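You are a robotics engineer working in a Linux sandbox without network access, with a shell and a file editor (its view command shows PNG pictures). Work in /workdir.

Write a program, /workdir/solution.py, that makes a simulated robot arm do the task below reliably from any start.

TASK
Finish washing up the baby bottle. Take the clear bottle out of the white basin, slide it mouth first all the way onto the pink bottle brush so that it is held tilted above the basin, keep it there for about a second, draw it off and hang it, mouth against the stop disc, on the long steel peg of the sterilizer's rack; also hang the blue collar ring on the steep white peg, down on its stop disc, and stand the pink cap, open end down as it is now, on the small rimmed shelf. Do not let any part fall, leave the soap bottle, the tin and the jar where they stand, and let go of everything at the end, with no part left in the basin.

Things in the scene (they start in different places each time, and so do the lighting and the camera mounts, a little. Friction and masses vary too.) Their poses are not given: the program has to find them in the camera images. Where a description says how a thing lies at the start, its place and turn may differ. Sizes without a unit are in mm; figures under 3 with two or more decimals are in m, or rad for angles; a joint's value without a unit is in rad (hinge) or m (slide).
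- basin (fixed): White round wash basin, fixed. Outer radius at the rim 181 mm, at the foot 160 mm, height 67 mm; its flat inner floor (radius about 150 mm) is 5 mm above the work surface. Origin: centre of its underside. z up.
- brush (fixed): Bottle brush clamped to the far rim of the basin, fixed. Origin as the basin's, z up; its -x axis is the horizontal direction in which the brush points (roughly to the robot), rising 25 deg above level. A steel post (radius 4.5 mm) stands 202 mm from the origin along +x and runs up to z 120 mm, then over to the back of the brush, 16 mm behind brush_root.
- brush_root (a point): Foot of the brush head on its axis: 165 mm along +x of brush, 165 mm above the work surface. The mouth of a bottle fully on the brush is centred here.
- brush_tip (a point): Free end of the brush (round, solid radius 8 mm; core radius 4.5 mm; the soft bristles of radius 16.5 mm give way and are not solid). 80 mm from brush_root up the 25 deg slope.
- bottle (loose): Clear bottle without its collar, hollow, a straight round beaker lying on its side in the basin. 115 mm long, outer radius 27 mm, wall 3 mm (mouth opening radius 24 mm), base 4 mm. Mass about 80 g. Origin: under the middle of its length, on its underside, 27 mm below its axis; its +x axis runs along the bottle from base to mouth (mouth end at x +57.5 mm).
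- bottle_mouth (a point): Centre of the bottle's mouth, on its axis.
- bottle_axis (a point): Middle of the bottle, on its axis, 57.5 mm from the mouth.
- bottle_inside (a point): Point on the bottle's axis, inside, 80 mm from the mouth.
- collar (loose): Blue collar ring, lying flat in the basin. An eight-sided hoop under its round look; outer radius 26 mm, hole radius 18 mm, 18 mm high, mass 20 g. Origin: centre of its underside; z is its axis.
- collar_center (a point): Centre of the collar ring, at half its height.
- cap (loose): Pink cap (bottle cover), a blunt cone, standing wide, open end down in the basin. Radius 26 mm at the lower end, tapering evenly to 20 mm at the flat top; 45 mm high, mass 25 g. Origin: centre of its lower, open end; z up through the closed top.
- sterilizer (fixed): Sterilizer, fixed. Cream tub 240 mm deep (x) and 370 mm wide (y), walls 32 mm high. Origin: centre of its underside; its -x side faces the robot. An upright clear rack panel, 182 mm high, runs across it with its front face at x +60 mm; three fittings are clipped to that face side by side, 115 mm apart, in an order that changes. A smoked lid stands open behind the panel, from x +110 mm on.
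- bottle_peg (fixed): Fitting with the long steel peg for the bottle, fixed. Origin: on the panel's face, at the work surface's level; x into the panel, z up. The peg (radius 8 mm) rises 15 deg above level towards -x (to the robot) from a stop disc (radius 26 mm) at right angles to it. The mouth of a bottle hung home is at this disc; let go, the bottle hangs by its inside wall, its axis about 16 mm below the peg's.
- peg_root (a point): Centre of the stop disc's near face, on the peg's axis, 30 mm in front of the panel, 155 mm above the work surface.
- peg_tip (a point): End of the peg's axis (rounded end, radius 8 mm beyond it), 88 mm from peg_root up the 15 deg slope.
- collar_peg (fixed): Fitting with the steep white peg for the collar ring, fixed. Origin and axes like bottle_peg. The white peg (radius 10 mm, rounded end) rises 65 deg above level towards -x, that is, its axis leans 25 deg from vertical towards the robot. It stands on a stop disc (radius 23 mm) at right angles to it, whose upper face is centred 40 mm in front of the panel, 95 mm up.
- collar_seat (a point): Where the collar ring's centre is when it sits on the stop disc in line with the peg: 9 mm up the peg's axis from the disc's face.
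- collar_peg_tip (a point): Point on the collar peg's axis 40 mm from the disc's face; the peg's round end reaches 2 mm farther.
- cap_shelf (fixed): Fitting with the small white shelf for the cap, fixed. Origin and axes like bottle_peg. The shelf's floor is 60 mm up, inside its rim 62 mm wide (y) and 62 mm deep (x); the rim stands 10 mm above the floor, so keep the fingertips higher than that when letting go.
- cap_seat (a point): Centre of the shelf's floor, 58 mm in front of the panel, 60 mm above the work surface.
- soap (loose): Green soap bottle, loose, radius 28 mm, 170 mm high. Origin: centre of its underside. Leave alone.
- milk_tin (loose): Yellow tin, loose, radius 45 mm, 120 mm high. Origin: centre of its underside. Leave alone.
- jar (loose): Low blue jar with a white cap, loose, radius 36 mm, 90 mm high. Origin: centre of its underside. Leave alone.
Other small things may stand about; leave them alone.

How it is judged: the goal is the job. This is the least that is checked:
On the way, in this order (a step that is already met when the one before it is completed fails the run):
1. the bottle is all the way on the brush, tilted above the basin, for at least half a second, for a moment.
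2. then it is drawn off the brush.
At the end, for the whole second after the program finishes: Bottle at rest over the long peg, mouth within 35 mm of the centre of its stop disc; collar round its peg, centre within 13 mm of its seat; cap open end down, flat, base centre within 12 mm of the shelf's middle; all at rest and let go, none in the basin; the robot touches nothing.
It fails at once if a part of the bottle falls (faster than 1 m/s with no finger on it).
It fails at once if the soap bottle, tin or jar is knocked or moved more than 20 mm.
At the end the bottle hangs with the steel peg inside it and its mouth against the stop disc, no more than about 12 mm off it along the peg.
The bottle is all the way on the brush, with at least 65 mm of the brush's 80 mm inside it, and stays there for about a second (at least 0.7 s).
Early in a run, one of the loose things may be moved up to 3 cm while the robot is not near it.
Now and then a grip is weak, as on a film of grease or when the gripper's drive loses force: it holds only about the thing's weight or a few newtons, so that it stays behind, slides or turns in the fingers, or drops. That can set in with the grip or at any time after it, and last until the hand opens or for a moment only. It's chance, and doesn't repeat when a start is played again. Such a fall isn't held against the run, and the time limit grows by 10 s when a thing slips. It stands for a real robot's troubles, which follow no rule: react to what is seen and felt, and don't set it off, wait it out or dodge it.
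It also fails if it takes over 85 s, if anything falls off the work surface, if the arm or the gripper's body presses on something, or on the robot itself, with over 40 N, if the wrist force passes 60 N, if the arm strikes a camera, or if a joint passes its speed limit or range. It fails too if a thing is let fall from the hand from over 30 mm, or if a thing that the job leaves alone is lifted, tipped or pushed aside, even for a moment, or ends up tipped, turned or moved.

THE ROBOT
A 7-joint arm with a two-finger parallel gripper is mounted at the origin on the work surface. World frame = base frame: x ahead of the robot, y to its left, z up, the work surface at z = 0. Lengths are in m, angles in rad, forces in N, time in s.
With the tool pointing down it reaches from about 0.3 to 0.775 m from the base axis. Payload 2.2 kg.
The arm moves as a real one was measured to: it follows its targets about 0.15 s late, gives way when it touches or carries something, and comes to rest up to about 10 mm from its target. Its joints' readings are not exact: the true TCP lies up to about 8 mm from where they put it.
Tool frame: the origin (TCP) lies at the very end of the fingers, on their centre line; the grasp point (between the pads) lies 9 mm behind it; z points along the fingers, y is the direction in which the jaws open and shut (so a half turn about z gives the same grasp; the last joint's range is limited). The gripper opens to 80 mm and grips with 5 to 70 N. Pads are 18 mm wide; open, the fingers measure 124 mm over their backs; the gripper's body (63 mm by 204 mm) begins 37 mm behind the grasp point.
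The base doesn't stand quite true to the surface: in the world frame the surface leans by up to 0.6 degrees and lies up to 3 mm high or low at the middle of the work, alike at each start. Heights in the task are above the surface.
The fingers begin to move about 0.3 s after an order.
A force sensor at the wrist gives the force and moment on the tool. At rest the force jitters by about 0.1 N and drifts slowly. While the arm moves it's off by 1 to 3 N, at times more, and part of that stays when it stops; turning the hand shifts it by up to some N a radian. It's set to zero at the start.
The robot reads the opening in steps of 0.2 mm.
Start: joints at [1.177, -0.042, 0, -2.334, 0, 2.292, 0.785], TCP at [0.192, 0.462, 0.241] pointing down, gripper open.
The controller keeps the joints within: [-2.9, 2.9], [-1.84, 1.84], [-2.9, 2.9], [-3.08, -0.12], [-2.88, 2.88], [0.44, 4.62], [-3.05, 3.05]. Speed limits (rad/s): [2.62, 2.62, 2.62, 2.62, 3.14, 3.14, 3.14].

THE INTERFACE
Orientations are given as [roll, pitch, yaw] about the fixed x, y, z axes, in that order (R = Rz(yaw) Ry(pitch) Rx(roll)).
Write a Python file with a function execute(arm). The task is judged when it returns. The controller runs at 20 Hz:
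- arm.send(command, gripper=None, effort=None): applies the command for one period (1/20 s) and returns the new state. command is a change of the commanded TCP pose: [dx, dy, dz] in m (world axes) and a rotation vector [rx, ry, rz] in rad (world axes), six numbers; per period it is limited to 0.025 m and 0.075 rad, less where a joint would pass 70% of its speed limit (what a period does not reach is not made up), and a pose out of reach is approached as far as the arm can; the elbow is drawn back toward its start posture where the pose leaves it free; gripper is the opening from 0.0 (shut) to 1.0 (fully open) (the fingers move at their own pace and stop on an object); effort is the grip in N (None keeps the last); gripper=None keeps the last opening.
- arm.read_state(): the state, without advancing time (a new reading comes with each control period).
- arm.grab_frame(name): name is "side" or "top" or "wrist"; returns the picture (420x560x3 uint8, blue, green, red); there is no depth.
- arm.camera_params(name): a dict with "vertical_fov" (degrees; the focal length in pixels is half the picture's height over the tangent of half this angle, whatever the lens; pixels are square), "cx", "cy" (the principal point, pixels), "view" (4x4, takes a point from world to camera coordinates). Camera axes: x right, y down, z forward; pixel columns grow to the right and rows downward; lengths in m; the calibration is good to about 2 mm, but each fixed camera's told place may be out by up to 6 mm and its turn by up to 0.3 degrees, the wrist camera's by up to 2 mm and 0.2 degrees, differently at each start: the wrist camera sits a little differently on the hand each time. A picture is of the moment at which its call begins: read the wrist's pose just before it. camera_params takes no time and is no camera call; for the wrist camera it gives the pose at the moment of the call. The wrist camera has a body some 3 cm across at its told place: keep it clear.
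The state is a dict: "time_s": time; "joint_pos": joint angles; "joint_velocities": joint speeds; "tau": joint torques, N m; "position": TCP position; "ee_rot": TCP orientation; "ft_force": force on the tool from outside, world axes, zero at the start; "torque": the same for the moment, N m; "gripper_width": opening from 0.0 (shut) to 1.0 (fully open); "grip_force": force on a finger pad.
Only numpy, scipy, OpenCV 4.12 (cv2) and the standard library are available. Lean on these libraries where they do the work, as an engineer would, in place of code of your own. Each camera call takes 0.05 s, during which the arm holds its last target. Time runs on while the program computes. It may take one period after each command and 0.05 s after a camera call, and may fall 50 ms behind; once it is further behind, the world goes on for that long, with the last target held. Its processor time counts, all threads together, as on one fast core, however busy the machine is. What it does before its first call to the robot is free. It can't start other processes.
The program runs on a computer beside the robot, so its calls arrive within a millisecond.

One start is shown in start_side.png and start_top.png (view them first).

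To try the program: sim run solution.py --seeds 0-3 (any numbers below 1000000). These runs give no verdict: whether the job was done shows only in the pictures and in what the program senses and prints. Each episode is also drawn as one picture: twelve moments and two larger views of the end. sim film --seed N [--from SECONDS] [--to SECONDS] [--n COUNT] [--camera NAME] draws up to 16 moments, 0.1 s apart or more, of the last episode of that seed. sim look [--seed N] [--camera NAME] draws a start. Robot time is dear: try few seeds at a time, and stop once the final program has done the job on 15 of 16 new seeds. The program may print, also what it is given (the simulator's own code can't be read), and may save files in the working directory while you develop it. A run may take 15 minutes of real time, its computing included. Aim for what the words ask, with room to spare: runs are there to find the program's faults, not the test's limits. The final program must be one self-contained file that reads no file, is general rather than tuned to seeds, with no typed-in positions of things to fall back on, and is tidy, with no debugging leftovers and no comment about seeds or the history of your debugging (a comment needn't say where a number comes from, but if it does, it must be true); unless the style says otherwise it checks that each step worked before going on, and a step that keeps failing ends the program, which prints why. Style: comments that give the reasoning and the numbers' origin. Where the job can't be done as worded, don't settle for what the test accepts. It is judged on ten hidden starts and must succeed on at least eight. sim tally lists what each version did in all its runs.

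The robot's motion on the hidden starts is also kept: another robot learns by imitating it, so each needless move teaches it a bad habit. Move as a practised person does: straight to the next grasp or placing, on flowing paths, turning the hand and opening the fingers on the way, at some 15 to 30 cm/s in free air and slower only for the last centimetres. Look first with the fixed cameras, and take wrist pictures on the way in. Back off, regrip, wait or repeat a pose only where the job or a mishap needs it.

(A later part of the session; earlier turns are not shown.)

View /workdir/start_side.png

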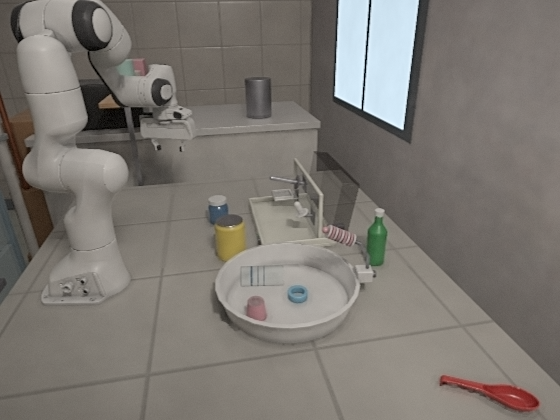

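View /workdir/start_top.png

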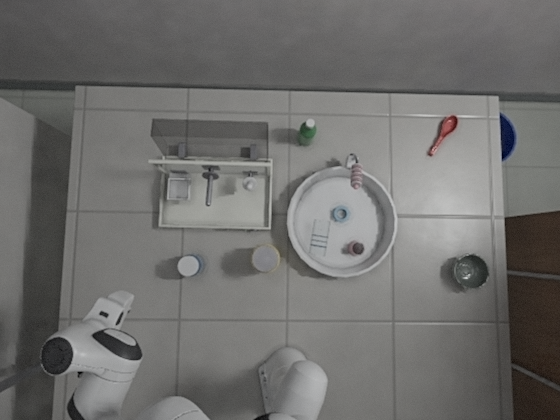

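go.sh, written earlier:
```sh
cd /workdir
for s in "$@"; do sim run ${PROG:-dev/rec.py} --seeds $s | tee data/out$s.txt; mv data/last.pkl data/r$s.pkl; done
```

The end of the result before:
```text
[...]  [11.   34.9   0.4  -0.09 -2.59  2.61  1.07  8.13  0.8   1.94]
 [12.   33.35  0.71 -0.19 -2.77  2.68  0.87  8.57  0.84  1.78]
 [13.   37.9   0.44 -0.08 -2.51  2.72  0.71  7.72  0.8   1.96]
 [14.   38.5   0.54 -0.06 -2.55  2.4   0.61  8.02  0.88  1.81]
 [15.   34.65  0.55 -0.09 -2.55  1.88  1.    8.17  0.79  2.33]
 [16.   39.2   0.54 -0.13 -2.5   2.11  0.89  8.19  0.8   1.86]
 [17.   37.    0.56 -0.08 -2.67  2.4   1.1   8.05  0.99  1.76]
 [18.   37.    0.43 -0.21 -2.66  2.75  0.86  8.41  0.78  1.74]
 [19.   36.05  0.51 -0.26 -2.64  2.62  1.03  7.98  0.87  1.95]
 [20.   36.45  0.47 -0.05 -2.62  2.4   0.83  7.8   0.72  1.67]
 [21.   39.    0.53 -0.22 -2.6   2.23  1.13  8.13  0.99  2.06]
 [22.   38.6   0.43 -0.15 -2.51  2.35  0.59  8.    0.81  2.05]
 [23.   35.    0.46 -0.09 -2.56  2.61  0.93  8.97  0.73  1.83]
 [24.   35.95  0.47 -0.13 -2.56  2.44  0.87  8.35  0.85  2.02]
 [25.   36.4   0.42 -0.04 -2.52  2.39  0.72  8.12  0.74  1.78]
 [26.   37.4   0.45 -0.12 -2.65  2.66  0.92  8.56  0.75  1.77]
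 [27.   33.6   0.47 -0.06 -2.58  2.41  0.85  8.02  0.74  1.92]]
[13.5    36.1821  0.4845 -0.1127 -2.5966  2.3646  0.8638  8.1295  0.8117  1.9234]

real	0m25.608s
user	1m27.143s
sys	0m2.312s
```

```bash
cd /workdir && cat -n solution.py | sed -n 1,620p
```

```bash
cd /workdir && cat dev/go.sh dev/rec.py dev/show.py dev/trk.py dev/fits.py; wc solution.py
```

```text
     1	"""Wash a baby bottle on its brush and put bottle, collar and cap away on the sterilizer's rack.
     2	
     3	The overhead camera finds everything by matching outline models to edges. The wrist camera refines
     4	each pose on the way in; as its pose comes from the joint readings, their error drops out. Grasps
     5	and routes are picked for clearance against a model of the scene. Sizes in the tables are in mm and
     6	come from the task's description unless marked as measured; all else is in m, rad, N and s.
     7	"""
     8	import functools
     9	import itertools
    10	import math
    11	from collections import Counter, namedtuple
    12	
    13	import cv2
    14	import numpy as np
    15	from scipy.ndimage import gaussian_filter1d
    16	from scipy.spatial.transform import Rotation
    17	
    18	MM = 0.001
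    19	DT = 0.05
    20	X, Y, Z = np.eye(3)
    21	inv = np.linalg.inv
    22	norm = np.linalg.norm
    23	
    24	
    25	class Mishap(Exception):
    26	    """A step did not work; it can be tried again."""
    27	
    28	
    29	class Blocked(Mishap):
    30	    """The hand, or what it holds, ran into something."""
    31	
    32	
    33	class Lost(Mishap):
    34	    """The part is not in the hand, and has to be looked for."""
    35	
    36	
    37	class GiveUp(Exception):
    38	    """The job cannot go on."""
    39	
    40	
    41	# ------------------------------------------------------------------------------------- geometry
    42	
    43	def frame(position=(0, 0, 0), rotvec=(0, 0, 0)):
    44	    """4x4 transform from a position and a rotation vector."""
    45	    T = np.eye(4)
    46	    T[:3, :3] = cv2.Rodrigues(np.array(rotvec, float))[0]
    47	    T[:3, 3] = position
    48	    return T
    49	
    50	
    51	def apply(T, points):
    52	    return points @ T[:3, :3].T + T[:3, 3]
    53	
    54	
    55	def twist(a, b):
    56	    """Shift and rotation vector, in world axes, that take pose a to pose b."""
    57	    return np.r_[b[:3, 3] - a[:3, 3], Rotation.from_matrix(b[:3, :3] @ a[:3, :3].T).as_rotvec()]
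    58	
    59	
    60	def moved(T, step):
    61	    """Pose T after a shift and a turn about its own origin: the inverse of twist."""
    62	    return frame(T[:3, 3] + step[:3], step[3:]) @ frame(-T[:3, 3]) @ T
    63	
    64	
    65	def angle(a, b):
    66	    return math.acos(np.clip(a @ b, -1, 1))
    67	
    68	
    69	def ring(radius, z, n=40):
    70	    a = np.arange(n) * 2 * np.pi / n
    71	    return np.c_[radius * np.cos(a), radius * np.sin(a), np.full(n, z)] * MM
    72	
    73	
    74	def lathe(*profile):
    75	    """Points on a body of revolution about z, from (radius, z) pairs."""
    76	    return np.vstack([ring(r, z) for r, z in profile])
    77	
    78	
    79	def dome(radius, z):
    80	    """Profile of a half ball that rises from height z."""
    81	    return [(radius * math.cos(a), z + radius * math.sin(a)) for a in np.radians([0, 20, 40, 60, 80])]
    82	
    83	
    84	def box(xs, ys, zs):
    85	    return np.array(list(itertools.product(xs, ys, zs))) * MM
    86	
    87	
    88	def leaning(position, rise):
    89	    """Frame whose z axis points along -x, rising by an angle in degrees."""
    90	    return frame(np.array(position) * MM, Y * math.radians(rise - 90))
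    91	
    92	
    93	# Every part has its origin in the middle of its open end and z along its axis; every fitting has
    94	# its origin on its stop and z towards its free end. So a part is home where the two frames meet.
    95	BRUSH = leaning((165, 0, 165), 25)
    96	FITTINGS = {"cap": leaning((2, 0, 60), 90), "collar": leaning((20, 0, 95), 65), "bottle": leaning((30, 0, 155), 15)}
    97	SLOTS = (-115, 0, 115)
    98	PROFILES = {"cap": [(26, 0), (20, 45)], "collar": [(26, 0), (26, 18)], "bottle": [(27, 0), (27, 115)],
    99	            "tin": [(45, 0), (45, 120)], "jar": [(36, 0), (36, 90)], "soap": [(28, 0), (28, 170)]}
   100	PARTS = ("cap", "collar", "bottle")
   101	BYSTANDERS = ("soap", "tin", "jar")
   102	BASIN_FLOOR = 5 * MM
   103	PAD = 9 * MM                    # from the TCP back to the grasp point
   104	FULL_OPENING = 80 * MM
   105	
   106	
   107	# --------------------------------------------------------------------------------------- vision
   108	
   109	# Contrasts in log(B, G, R); all but the first hardly change with light and shade.
   110	BRIGHT, PINK, BLUE, YELLOW, GREEN, DARK_BLUE = np.float32(
   111	    [[1 / 3, 1 / 3, 1 / 3], [0, -1, 1], [1, 0, -1], [-1, .5, .5], [-.5, 1, -.5], [.3, -.3, -1]])
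   112	LOG = np.log(np.arange(256, dtype=np.float32) + 12)     # the offset quiets noise in the dark
   113	FAINT = 0.012                   # change of contrast per pixel that is just an edge
   114	
   115	# The silhouette of a convex set of points; `colour` is the contrast that is higher inside it than
   116	# outside, or None for a step in brightness either way. A model is a list of outlines.
   117	Outline = namedtuple("Outline", "points colour", defaults=[None])
   118	
   119	
   120	def placed(model, T):
   121	    return [Outline(apply(T, o.points), o.colour) for o in model]
   122	
   123	
   124	# Rim widths, the rack's top bar and the bottle's three blue bands are measured from pictures.
   125	BANDS = (53, 69, 85)
   126	BASIN_LOOK = [Outline(ring(180, 67, 72), BRIGHT), Outline(ring(172, 67, 72), -BRIGHT)]
   127	BRUSH_LOOK = placed([Outline(lathe(*dome(8, 80), *dome(-8, 80)), PINK),
   128	                     Outline(lathe((16.5, 4), (16.5, 70)), PINK)], BRUSH)
   129	TUB_LOOK = [Outline(box((-119, 119), (-184, 184), [31]), BRIGHT),
   130	            Outline(box((-112, 112), (-177, 177), [31]), -BRIGHT),
   131	            Outline(box((59, 70), (-180, 180), [183]), BRIGHT)]
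   132	FITTING_LOOKS = {
   133	    "cap": [Outline(box((-31, 31), (-31, 31), [10]), -BRIGHT), Outline(box((-35, 35), (-35, 35), [10]), BRIGHT)],
   134	    "collar": [Outline(lathe((10, 0), *dome(10, 32))), Outline(lathe((23, 0), (23, -4)))],
   135	    "bottle": [Outline(lathe((8, 0), *dome(8, 88))), Outline(lathe((26, 0), (26, -4)))]}
   136	BODIES = {name: lathe(*profile) for name, profile in PROFILES.items()}
   137	LOOKS = {
   138	    "cap": [Outline(BODIES["cap"], PINK)],
   139	    "collar": [Outline(lathe((25, 0), (26.3, 2), (26.3, 16), (25, 18)), BLUE)],
   140	    "bottle": [Outline(BODIES["bottle"], -PINK), Outline(BODIES["bottle"], -BRIGHT)]
   141	              + [Outline(lathe((27, z - 0.7), (27, z + 0.7)), BLUE) for z in BANDS],
   142	    "tin": [Outline(lathe((45, 0), (45, 117)), YELLOW), Outline(ring(42, 120), -YELLOW), Outline(ring(43, 120))],
   143	    "jar": [Outline(lathe((36, 0), (36, 68)), BLUE), Outline(lathe((36, 0), (36, 68)), -PINK),
   144	            Outline(ring(33, 90)), Outline(ring(32, 90), -BLUE)],
   145	    "soap": [Outline(lathe((28, 0), (28, 110), (11, 150)), GREEN)]}
   146	# From the fixed cameras a band is a dark line, blurred to about 4 mm.
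   147	FAR_LOOKS = LOOKS | {"bottle": LOOKS["bottle"][:2] + [Outline(lathe((27, z - 2), (27, z + 2)), DARK_BLUE) for z in BANDS]}
   148	# Share of a part's outline that must lie on edges to believe a wrist fit; good fits give about
   149	# 0.95 for the cap and the collar, and 0.65 for the clear bottle.
   150	SEEN = {"cap": 0.65, "collar": 0.65, "bottle": 0.45}
   151	
   152	
   153	def contrast(fall, colours):
   154	    """Edge strength from the fall in log colour (outline points x samples x 3)."""
   155	    coloured = colours.any(1)[:, None]
   156	    signed = (fall @ np.where(coloured, colours, BRIGHT)[:, :, None])[..., 0]
   157	    return np.where(coloured, np.maximum(signed, 0), np.abs(signed))
   158	
   159	
   160	class View:
   161	    """A picture with its camera's pose."""
   162	
   163	    def __init__(self, params, picture, tool=None):
   164	        self.tool = tool        # where the hand was
   165	        self.T = np.array(params["view"])
   166	        self.eye = inv(self.T)[:3, 3]
   167	        self.focal = picture.shape[0] / 2 / math.tan(math.radians(params["vertical_fov"]) / 2)
   168	        self.centre = np.array([params["cx"], params["cy"]])
   169	        self.log = cv2.GaussianBlur(cv2.LUT(picture, LOG), (0, 0), 0.8)
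   170	        self.usable = np.zeros(picture.shape[:2], np.uint8)
   171	        self.usable[3:-3, 3:-3] = 1
   172	
   173	    def project(self, points):
   174	        c = apply(self.T, points)
   175	        return c[..., :2] / np.maximum(c[..., 2:], 0.01) * self.focal + self.centre
   176	
   177	    def hide(self, points, margin=3):
   178	        """Leave out the pixels that a convex body covers."""
   179	        hull = cv2.convexHull(self.project(points).astype(np.int32))
   180	        cv2.fillConvexPoly(self.usable, hull, 0)
   181	        cv2.polylines(self.usable, [hull], True, 0, 2 * margin)
   182	
   183	    def colour_at(self, pixels):
   184	        return cv2.remap(self.log, np.float32(pixels), None, cv2.INTER_LINEAR)
   185	
   186	    def usable_at(self, pixels):
   187	        return cv2.remap(self.usable, np.float32(pixels), None, cv2.INTER_NEAREST)
   188	
   189	    def mean_contrast(self, points, colour):
   190	        return float(np.mean(self.colour_at(self.project(points)[None]) @ colour))
   191	
   192	    def trace(self, model, pose, spacing=5.0, hidden_too=False):
   193	        """Points along a model's outlines: their places, pixels, outward normals and colours."""
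   194	        found = []
   195	        for points, colour in model:
   196	            world = apply(pose, points)
   197	            pixels = self.project(world)
   198	            corners = cv2.convexHull(np.float32(pixels), returnPoints=False)[:, 0]
   199	            corners = np.r_[corners, corners[0]]
   200	            sides = np.diff(pixels[corners], axis=0)
   201	            lengths = np.hypot(*sides.T) + 1e-9
   202	            run = np.r_[0, np.cumsum(lengths)]
   203	            n = int(np.clip(run[-1] / spacing, 12, 160))
   204	            at = (np.arange(n) + 0.5) * run[-1] / n
   205	            i = np.searchsorted(run, at) - 1
   206	            share = ((at - run[i]) / lengths[i])[:, None]
   207	            found.append(np.c_[world[corners[i]] * (1 - share) + world[corners[i + 1]] * share,
   208	                               sides[i, ::-1] * (1, -1) / lengths[i, None],
   209	                               np.tile(np.zeros(3) if colour is None else colour, (n, 1))])
   210	        world, normals, colours = np.split(np.vstack(found), (3, 5), axis=1)
   211	        pixels = self.project(world)
   212	        seen = (self.usable_at(pixels[None])[0] > 0) | hidden_too
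   213	        return world[seen], pixels[seen], normals[seen], np.float32(colours[seen])
   214	
   215	    def sensitivity(self, world, pixels, normals):
   216	        """Pixels that each outline point moves along its normal per metre of shift in the world."""
   217	        off_axis = np.sum(normals * (pixels - self.centre), axis=1)
   218	        return np.c_[normals * self.focal, -off_axis] @ self.T[:3, :3] / apply(self.T, world)[:, 2:]
   219	
   220	    def sweep(self, model, starts, span, cell=3 * MM):
   221	        """Wide search: the best level shift, within `span` in x and y, of the best starting pose.
   222	
   223	        The picture is redrawn on a few level planes, where shifting the thing just shifts the
   224	        plane's edge map, so the whole table is searched by adding array slices.
   225	        """
   226	        marks = []
   227	        for pose in starts:
   228	            world, pixels, normals, colours = self.trace(model, pose, 4.0, hidden_too=True)
   229	            levels = np.rint(world[:, 2] / 0.03) * 0.03
   230	            rays = world - self.eye
   231	            flat = self.eye + rays * ((levels - self.eye[2]) / rays[:, 2])[:, None]
   232	            outward = self.sensitivity(world, pixels, normals)
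   233	            sectors = np.rint(np.arctan2(outward[:, 1], outward[:, 0]) * 12 / np.pi) % 24
   234	            marks.append((np.rint(flat[:, :2] / cell).astype(int), np.c_[levels, sectors, colours]))
   235	        half = (np.array(span) / cell).astype(int)
   236	        cells = np.vstack([m[0] for m in marks])
   237	        low, high = cells.min(0) - half, cells.max(0) + half
   238	        nx, ny = 2 * half + 1
   239	        grid = np.mgrid[low[0]:high[0] + 1, low[1]:high[1] + 1].transpose(1, 2, 0) * cell
   240	
   241	        @functools.cache
   242	        def slopes(level, colour):
   243	            pixels = self.project(np.dstack([grid, np.full(grid.shape[:2], level)]))
   244	            plane = self.colour_at(pixels) @ (np.float32(colour) if any(colour) else BRIGHT)
   245	            return np.gradient(cv2.GaussianBlur(plane, (0, 0), 0.6)) * self.usable_at(pixels)[None]
   246	
   247	        @functools.cache
   248	        def edge_map(level, sector, *colour):
   249	            gx, gy = slopes(level, colour)
   250	            fall = -gx * math.cos(sector * np.pi / 12) - gy * math.sin(sector * np.pi / 12)
   251	            fall = np.maximum(fall, 0) if any(colour) else np.abs(fall)
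   252	            return fall / (fall + 2 * FAINT)
   253	
   254	        found = []
   255	        for pose, (places, kinds) in zip(starts, marks):
   256	            total = np.zeros((nx, ny), np.float32)
   257	            for (i, j), kind in zip((places - half - low).tolist(), kinds.tolist()):
   258	                total += edge_map(*kind)[i:i + nx, j:j + ny]
   259	            shift = (np.unravel_index(total.argmax(), total.shape) - half) * cell
   260	            found.append((frame((*shift, 0)) @ pose, total.max() / len(places)))
   261	        return max(found, key=lambda f: f[1])
   262	
   263	    def slide(self, model, pose, span, step=2 * MM, axes=(X, Y)):
   264	        """Near search: the shift along two axes at which the outlines meet the most edge."""
   265	        world, _, normals, colours = self.trace(model, pose)
   266	        if len(world) < 10:
   267	            return pose, 0.0
   268	        some = slice(None, None, len(world) // 80 + 1)
   269	        world, normals, colours = world[some], normals[some], colours[some]
   270	        n = round(span / step)
   271	        shifts = np.mgrid[-n:n + 1, -n:n + 1].reshape(2, -1).T @ np.array(axes) * step
   272	        camera = np.float32(apply(self.T, world))[:, None] + np.float32(shifts @ self.T[:3, :3].T)
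   273	        at = camera[..., :2] / camera[..., 2:] * np.float32(self.focal) + np.float32(self.centre)
   274	        # Compare just inside with just outside, far enough apart to catch an edge between steps.
   275	        gap = np.float32(normals * np.maximum(1, 0.6 * step * self.focal / camera[:, len(shifts) // 2, 2:]))[:, None]
   276	        strength = contrast((self.colour_at(at - gap) - self.colour_at(at + gap)) / 2, colours) * self.usable_at(at)
   277	        scores = np.mean(strength / (strength + 3 * FAINT), axis=0)
   278	        return frame(shifts[scores.argmax()]) @ pose, scores.max()
< truncated lines 279-373 >
...llar", 0)},
   374	         "bottle": {"on its side": resting("bottle", 0)}}
   375	
   376	
   377	def turned(pose, step):
   378	    """A resting pose at every heading, `step` degrees apart; just itself if its axis is upright."""
   379	    headings = [0] if abs(pose[2, 2]) > 0.9 else np.radians(np.arange(0, 360, step))
   380	    return [frame(rotvec=Z * heading) @ pose for heading in headings]
   381	
   382	
   383	def end_for_end(bottle):
   384	    """The other pose of a bottle that shows the same three bands."""
   385	    return bottle @ frame(Z * 2 * BANDS[1] * MM, X * np.pi)
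   386	
   387	
   388	def mouth_walls(view, bottle):
   389	    """How clearly the wall shows, as two dark lines, along the 20 mm nearest the bottle's mouth."""
   390	    bottle, _ = view.slide(FAR_LOOKS["bottle"], bottle, 9 * MM, 1.5 * MM)
   391	    across = np.cross(bottle[:3, 2], view.eye - bottle[:3, 3])
   392	    offsets = np.outer((-1, 1), np.arange(18, 37, 1.5) * MM)[..., None] * across / norm(across)
   393	    points = offsets.reshape(-1, 1, 3) + apply(bottle, box([0], [0], range(2, 20, 2)))
   394	    grey = (view.colour_at(view.project(points)) @ BRIGHT).mean(1).reshape(2, -1)
   395	    return np.mean(np.max((grey[:, :-6] + grey[:, 6:]) / 2 - grey[:, 3:-3], axis=1))
   396	
   397	
   398	class Scene:
   399	    """Where everything is: poses by name, as the joint readings would put them."""
   400	
   401	    def __init__(self, top, side):
   402	        self.poses = {}
   403	        self.find_rack(top)
   404	        self.find_basin(top)
   405	        self.hide_brush(top)
   406	        for name in PARTS:
   407	            self.find_in_basin(name, top, side)
   408	        for name in BYSTANDERS:
   409	            self.poses[name], _ = top.sweep(LOOKS[name], [frame(TABLE_MIDDLE)], TABLE_SPAN)
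   410	            top.hide(self.body(name))
   411	        self.from_above = dict(self.poses)      # as the overhead camera has them
   412	
   413	    def find_rack(self, top):
   414	        starts = [frame(TABLE_MIDDLE, Z * a) for a in np.radians(np.arange(-36, 37, 2))]
   415	        rack, score = top.sweep(TUB_LOOK, starts, TABLE_SPAN)
   416	        if score < 0.3:
   417	            raise GiveUp("the sterilizer is not in view")
   418	        rack, _ = top.fit(TUB_LOOK, rack, (0.01, 0.01, 0.003, 0, 0, 0.05), (3, 2, 2))
   419	        options = {(name, y): frame(Y * y * MM) @ FITTINGS[name] for name in PARTS for y in SLOTS}
   420	        scores = {key: top.slide(FITTING_LOOKS[key[0]], rack @ T, 3 * MM, 1.5 * MM)[1] for key, T in options.items()}
   421	        order = max(itertools.permutations(SLOTS), key=lambda ys: sum(scores[key] for key in zip(PARTS, ys)))
   422	        self.mounts = {name: options[name, y] for name, y in zip(PARTS, order)}
   423	        self.rack_look = TUB_LOOK + [o for name in PARTS for o in placed(FITTING_LOOKS[name], self.mounts[name])]
   424	        self.poses["rack"] = rack
   425	
   426	    def find_basin(self, top):
   427	        basin, score = top.sweep(BASIN_LOOK, [frame(TABLE_MIDDLE)], TABLE_SPAN)
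   428	        if score < 0.3:
   429	            raise GiveUp("the basin is not in view")
   430	        basin, _ = top.fit(BASIN_LOOK, basin, (0.01, 0.01, 0.003, 0, 0, 0), (3, 2, 2))
   431	        axis = apply(BRUSH, box([0], [0], range(5, 81, 5)))
   432	        turns = [basin @ frame(rotvec=Z * a) for a in np.radians(np.arange(-90, 90))]
   433	        pink = [top.mean_contrast(apply(T, axis), PINK) for T in turns]
   434	        self.poses["basin"] = turns[np.argmax(gaussian_filter1d(pink, 2))]
   435	
   436	    def find_in_basin(self, name, top, side):
   437	        floor = self.spot(name, "basin")
   438	        starts = [floor @ pose for pose in turned(next(iter(RESTS[name].values())), 5)]
   439	        pose, score = top.sweep(FAR_LOOKS[name], starts, (0.125, 0.125))
   440	        if score < 0.15:
   441	            raise GiveUp(f"the {name} is not in the basin")
   442	        if name == "bottle":
   443	            # The bands fit either way round. Near the wall the lines are faint, but there the
   444	            # wrong way round would reach beyond the basin's floor.
   445	            def likelihood(bottle):
   446	                beyond = norm((apply(bottle, BODIES[name]) - floor[:3, 3])[:, :2], axis=1).max() - 0.155
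   447	                return mouth_walls(top, bottle) + mouth_walls(side, bottle) - 2 * max(beyond, 0)
   448	            pose = max(pose, end_for_end(pose), key=likelihood)
   449	        self.poses[name] = pose
   450	        top.hide(self.body(name))
   451	
   452	    def find_fallen(self, name, top, near):
   453	        """Places on the table where a dropped part may be, the likeliest first."""
   454	        to_above = self.from_above["basin"] @ inv(self.poses["basin"])
   455	        self.hide_brush(top, to_above)
   456	        for other in set(PARTS + BYSTANDERS) - {name}:
   457	            top.hide(apply(to_above, self.body(other)), 4)
   458	        rests = [pose for rest in RESTS[name].values() for pose in turned(rest, 10 if name == "bottle" else 45)]
   459	        for centre, span in ((near, (0.2, 0.25)), (near, (0.2, 0.25)), (TABLE_MIDDLE, TABLE_SPAN)):
   460	            pose, _ = top.sweep(FAR_LOOKS[name], [frame((*centre[:2], BASIN_FLOOR)) @ rest for rest in rests], span)
   461	            top.hide(apply(pose, BODIES[name]))
   462	            yield apply(inv(to_above), middle(name, pose))
   463	
   464	    def recheck_bystanders(self, top):
   465	        """Follow any bystander that someone has moved since the first look."""
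   466	        for name in BYSTANDERS:
   467	            _, there = top.slide(LOOKS[name], self.from_above[name], 4 * MM)
   468	            pose, score = top.slide(LOOKS[name], self.from_above[name], 36 * MM, 3 * MM)
   469	            if score > max(0.25, 1.4 * there):
   470	                self.poses[name] = pose @ inv(self.from_above[name]) @ self.poses[name]
   471	                self.from_above[name] = pose
   472	
   473	    def refine_station(self, view, station):
   474	        """Improve the basin's or the rack's pose from a wrist picture, and move the things near it along.
   475	
   476	        The overhead camera and the joint readings disagree by up to 20 mm.
   477	        """
   478	        if station == "basin":
   479	            look, doubt = BASIN_LOOK, (0.005, 0.005, 0.002, 0, 0, 0)
   480	        else:
   481	            look, doubt = self.rack_look, (0.01, 0.01, 0.01, 0.01, 0.01, 0.02)
   482	        pose, _ = view.slide(look, self.poses[station], 22 * MM)
   483	        pose, support = view.fit(look, pose, doubt, (12, 9, 6, 4, 3, 2))
   484	        # A short piece of rim says too little about where along itself it is.
   485	        if support < 0.5 or len(view.trace(look, pose)[0]) < 70:
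   486	            return False
   487	        change = pose @ inv(self.poses[station])
   488	        for name in PARTS + BYSTANDERS:
   489	            if self.station_at(self.poses[name][:3, 3]) == station:
   490	                self.poses[name] = change @ self.poses[name]
   491	        self.poses[station] = pose
   492	        return True
   493	
   494	    def match(self, view, name, pose, tilt=0.0):
   495	        """Fit a part at rest to a wrist picture, from a pose within a few millimetres of it."""
   496	        doubt = (0.01, 0.01, 0.004, tilt, tilt, 0.15 * (abs(pose[2, 2]) < 0.8))
   497	        return view.fit(LOOKS[name], pose, doubt, (14, 9, 6, 4, 3, 2), frame(middle(name, pose)))
   498	
   499	    def refine_part(self, view, name, span):
   500	        """Improve a part's pose from a wrist picture, if it shows within `span` of where it was."""
   501	        pose, support = self.match(view, name, view.slide(LOOKS[name], self.poses[name], span, 3 * MM)[0])
   502	        whole = len(view.trace(LOOKS[name], pose, hidden_too=True)[0])
   503	        if support < SEEN[name] or len(view.trace(LOOKS[name], pose)[0]) < 0.45 * whole:
   504	            return False
   505	        self.poses[name] = pose
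   506	        return True
   507	
   508	    def identify(self, view, name, near, perches):
   509	        """Find a part in a wrist picture however it has come to rest: near a point, or on a perch."""
   510	        self.hide_brush(view)
   511	        for other in set(PARTS + BYSTANDERS) - {name}:
   512	            if apply(view.T, self.body(other))[:, 2].min() > 0.02:
   513	                view.hide(self.body(other))
   514	        floor = frame((*near[:2], self.poses[self.station_at(near)][2, 3] + BASIN_FLOOR))
   515	        slid = [view.slide(LOOKS[name], floor @ pose, 0.06, 4 * MM) for rest in RESTS[name].values()
   516	                for pose in turned(rest, 12 if name == "bottle" else 20)]
   517	        guesses = [pose for pose, _ in sorted(slid, key=lambda s: -s[1])[:8]] + perches
   518	        if name == "bottle":
   519	            guesses += [end_for_end(pose) for pose in guesses[:3]]
   520	        # It may lean on something, but believe that only if it fits clearly better than lying level.
   521	        fits = [(*self.match(view, name, pose, tilt), 0.4 * tilt) for pose in guesses for tilt in (0, 0.2)]
   522	        pose, support, _ = max(fits, key=lambda f: f[1] - f[2])
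   523	        whole = len(view.trace(LOOKS[name], pose, hidden_too=True)[0])
   524	        if support < SEEN[name] or len(view.trace(LOOKS[name], pose)[0]) < 0.45 * whole:
   525	            return False
   526	        self.poses[name] = pose
   527	        return True
   528	
   529	    def hide_brush(self, view, shift=np.eye(4)):
   530	        for outline in BRUSH_LOOK:
   531	            points = apply(shift @ self.poses["basin"], outline.points)
   532	            if apply(view.T, points)[:, 2].min() > 0.02:
   533	                view.hide(points, 2)
   534	
   535	    def body(self, name):
   536	        return apply(self.poses[name], BODIES[name])
   537	
   538	    def spot(self, name, where):
   539	        """Frame of a place where a part can be put: its "fitting", the "brush" or the "basin"'s floor."""
   540	        if where == "fitting":
   541	            return self.poses["rack"] @ self.mounts[name]
   542	        return self.poses["basin"] @ (BRUSH if where == "brush" else frame(Z * BASIN_FLOOR))
   543	
   544	    def threaded(self, name, pose):
   545	        """What a part in this pose is threaded on: its "fitting", the "brush", or None."""
   546	        for where, length in {"collar": [("fitting", 40)], "bottle": [("fitting", 96), ("brush", 88)]}.get(name, []):
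   547	            on = inv(self.spot(name, where)) @ pose
   548	            if norm(on[:2, 3]) < 22 * MM and -30 * MM < on[2, 3] < length * MM and on[2, 2] > 0.8:
   549	                return where
   550	        return None
   551	
   552	    def station_at(self, point):
   553	        return min(("basin", "rack"), key=lambda s: norm(self.poses[s][:2, 3] - point[:2]))
   554	
   555	    def obstacles(self, without=(), poses=None):
   556	        poses = self.poses | (poses or {})
   557	        clouds = {"basin": put(poses["basin"], BASIN_SOLID), "brush": put(poses["basin"], BRUSH_SOLID),
   558	                  "rack": put(poses["rack"], RACK_SOLID)}
   559	        clouds |= {name + " fitting": put(self.spot(name, "fitting"), FITTING_SOLIDS[name]) for name in PARTS}
   560	        clouds |= {name: put(poses[name], SOLIDS[name]) for name in SOLIDS}
   561	        return np.vstack([cloud for name, cloud in clouds.items() if name not in without])
   562	
   563	
   564	# ------------------------------------------------------------------------------------- planning
   565	
   566	# Boxes in the tool frame: centre, half sizes, rounding. The wrist above the gripper is a Franka's.
   567	HAND = np.array([[0, 0, -92, 31.5, 102, 46, 6], [0, 0, -200, 50, 50, 80, 35], [0, 45, -150, 28, 47, 20, 15],
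   568	                 [69.5, -19, -92.6, 18, 18, 18, 8]]) * MM
   569	OPENING = 74 * MM               # 10 mm to spare on each side of a part
   570	FINGERS = np.array([[0, side * 48, -23, 10, 11, 23, 4] for side in (-1, 1)]) * MM
   571	FLIP = frame(rotvec=X * np.pi)
   572	ROOMY = 6 * MM                  # a grasp or placing with this much clearance is good enough
   573	TOO_TIGHT = -3 * MM             # the boxes overstate the rounded hand by more than this
   574	
   575	
   576	def clearance(poses, spheres, held=None):
   577	    """Least distance from the hand, and the box of what it holds, to the spheres at each pose."""
   578	    poses = np.float32(poses)
   579	    boxes = np.vstack([HAND, FINGERS] + ([] if held is None else [held]))
   580	    low, high = poses[:, :3, 3].min(0) - 0.17, poses[:, :3, 3].max(0) + (0.17, 0.17, 0.3)
   581	    spheres = np.float32(spheres[np.all((spheres[:, :3] > low) & (spheres[:, :3] < high), axis=1)])
   582	    axes = poses[:, :3, :3].transpose(2, 0, 1)
   583	    local = axes @ spheres[:, :3].T - np.sum(axes * poses[:, :3, 3], axis=2)[..., None]
   584	    least = np.full(len(poses), 0.05)
   585	    for b in np.float32(boxes):
   586	        out = np.maximum(np.abs(local - b[:3, None, None]) - (b[3:6, None, None] - b[6]), 0)
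   587	        distance = np.sqrt(np.einsum("anm,anm->nm", out, out)) - spheres[:, 3] - b[6]
   588	        least = np.minimum(least, distance.min(1, initial=1))
   589	    return least
   590	
   591	
   592	def floor_clearance(poses, floor):
   593	    corners = np.vstack([box((-9, 9), (-50, 50), [0]), box((-28, 28), (-100, 100), [-46]), box([85], [-19], [-80])])
   594	    return (poses[:, 2, :3] @ corners.T).min(1) + poses[:, 2, 3] - floor
   595	
   596	
   597	def box_round(name, held):
   598	    points = apply(held, BODIES[name])
   599	    return np.r_[(points.max(0) + points.min(0)) / 2, np.ptp(points, axis=0) / 2, 8 * MM]
   600	
   601	
   602	def coordinates(poses):
   603	    """Tool poses as x, y, z, a tilt from straight down (two numbers) and a spin about the vertical.
   604	
   605	    The spin is unwrapped about the middle of the last joint's range, so that a straight line
   606	    between two such poses turns the hand the way round that the joint allows.
   607	    """
   608	    poses = np.asarray(poses)
   609	    x, y, z, w = np.moveaxis(Rotation.from_matrix((poses @ FLIP)[..., :3, :3]).as_quat(), -1, 0)
   610	    spin = 2 * np.arctan2(z, w)
   611	    tilt = np.stack([x * w - y * z, y * w + x * z], -1)
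   612	    tilt *= (2 * np.arctan2(np.hypot(x, y), np.hypot(z, w)) / (norm(tilt, axis=-1) + 1e-12))[..., None]
   613	    middle = np.arctan2(poses[..., 1, 3], poses[..., 0, 3]) + np.pi / 4
   614	    spin = middle + (spin - middle + np.pi) % (2 * np.pi) - np.pi
   615	    return np.concatenate([poses[..., :3, 3], tilt, spin[..., None]], -1)
   616	
   617	
   618	def transforms(path):
   619	    path = np.atleast_2d(path)
   620	    T = np.tile(np.eye(4), (len(path), 1, 1))
```

```text
cd /workdir
for s in "$@"; do sim run ${PROG:-dev/rec.py} --seeds $s | tee data/out$s.txt; mv data/last.pkl data/r$s.pkl; done
import sys,pickle,time,traceback
import numpy as np
sys.path.insert(0,'/workdir')
import solution
class Rec:
    def __init__(s,arm): s.arm=arm;s.frames=[];s.log=[];s.job=None
    def read_state(s): return s.arm.read_state()
    def camera_params(s,n): return s.arm.camera_params(n)
    def grab_frame(s,n):
        st=s.arm.read_state();c=s.arm.camera_params(n);im=s.arm.grab_frame(n)
        j=s.job
        s.frames.append(dict(name=n,state=st,cam=c,img=im,poses=dict(j.scene.poses) if j else None,held=j.held if j else None,mounts=j.scene.mounts if j else None));return im
    def send(s,c,gripper=None,effort=None):
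        st=s.arm.send(c,gripper,effort);s.log.append((np.array(c),st,s.job.pilot.here().copy(),s.job.pilot.trim.copy(),s.job.pilot.force()));return st
def execute(arm):
    r=Rec(arm);run=solution.Job.run
    def wrapped(self): r.job=self;return run(self)
    solution.Job.run=wrapped
    S=solution;fit=S.View.fit;r.fits=[]
    def lfit(self,model,pose,*a,**k):
        p,sup=fit(self,model,pose,*a,**k)
        nm=[n for n in S.LOOKS if S.LOOKS[n] is model] or ['basin' if model is S.BASIN_LOOK else 'rack']
        r.fits.append((arm.read_state()['time_s'],sys._getframe(2 if sys._getframe(1).f_code.co_name in('match','fitted') else 1).f_code.co_name,nm[0],sup,pose,p,len(self.trace(model,p)[0]) if 0 else 0));return p,sup
    S.View.fit=lfit
    lg=S.Job.let_go
    def llg(self,name,where):
        print('      touch',name,((S.inv(self.scene.spot(name,where))@self.pilot.pose()@self.held)[:3,3]*1e3).round(1),self.pilot.force().round(1));return lg(self,name,where)
    S.Job.let_go=llg
    try: solution.execute(r)
    except Exception: traceback.print_exc(file=sys.stdout)
    finally: pickle.dump(dict(frames=r.frames,log=r.log,fits=r.fits),open('/workdir/data/last.pkl','wb'))
import sys;sys.path.insert(0,'/workdir')
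from solution import *
from util import *
d=pickle.load(open(f'/workdir/data/r{sys.argv[1]}.pkl','rb'))
t0,t1=(float(x) for x in sys.argv[2:4]) if len(sys.argv)>2 else (0,999)
ims=[]
for f in d['frames'][2:]:
    s=f['state']
    if not t0<=s['time_s']<=t1: continue
    v=View(f['cam'],f['img']);T=frame(s['position'],Rotation.from_euler('xyz',s['ee_rot']).as_rotvec())
    P=f['poses'];it=[(BASIN_LOOK+BRUSH_LOOK,P['basin'])]+[(LOOKS[n][:1],P[n]) for n in PARTS]+[(FITTING_LOOKS[n],P['rack']@f['mounts'][n]) for n in PARTS]
    it=[(m,p) for m,p in it if apply(v.T,apply(p,m[0].points))[:,2].min()>.02]
    im=overlay(v,f['img'],it,1 if len(sys.argv)<5 else 2.01);cv2.putText(im,'%.2f'%s['time_s'],(5,20),0,.7,(0,255,255),2);ims.append(im)
sheet(ims,4 if len(sys.argv)<5 else 2)
import sys;sys.path.insert(0,'/workdir')
from solution import *
from util import *
np.set_printoptions(precision=1,suppress=True,linewidth=200,floatmode='fixed',formatter={'float':lambda x:'%6.1f'%x})
d=pickle.load(open(f'/workdir/data/r{sys.argv[1]}.pkl','rb'))
t0,t1,st=float(sys.argv[2]),float(sys.argv[3]),int(sys.argv[4])
pp=None
for i,(c,s,ref,trim,F) in enumerate(d['log']):
    T=frame(s['position'],Rotation.from_euler('xyz',s['ee_rot']).as_rotvec())
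    v=0 if pp is None else norm(s['position']-pp['position'])/(s['time_s']-pp['time_s']);pp=s
    if t0<=s['time_s']<=t1 and i%st==0: print('%.2f v%.2f'%(s['time_s'],v),s['position']/MM,'e',twist(transforms(ref)[0],T)/MM,'trim',trim[:3]/MM,'F',F,'w %.1f g %.1f'%(s['gripper_width']*80,s['grip_force']))
import sys;sys.path.insert(0,'/workdir')
from solution import *
from util import *
for k in sys.argv[1:]:
  d=pickle.load(open(f'/workdir/data/r{k}.pkl','rb'));print('seed',k)
  for t,c,n,s,a,b,_ in d['fits'][2:]: print('%5.1f %-15s %-7s %.2f'%(t,c,n,s),(twist(a,b)/MM).round(1),(b[:3,3]/MM).round(1))
 1374  8853 69104 solution.py
```

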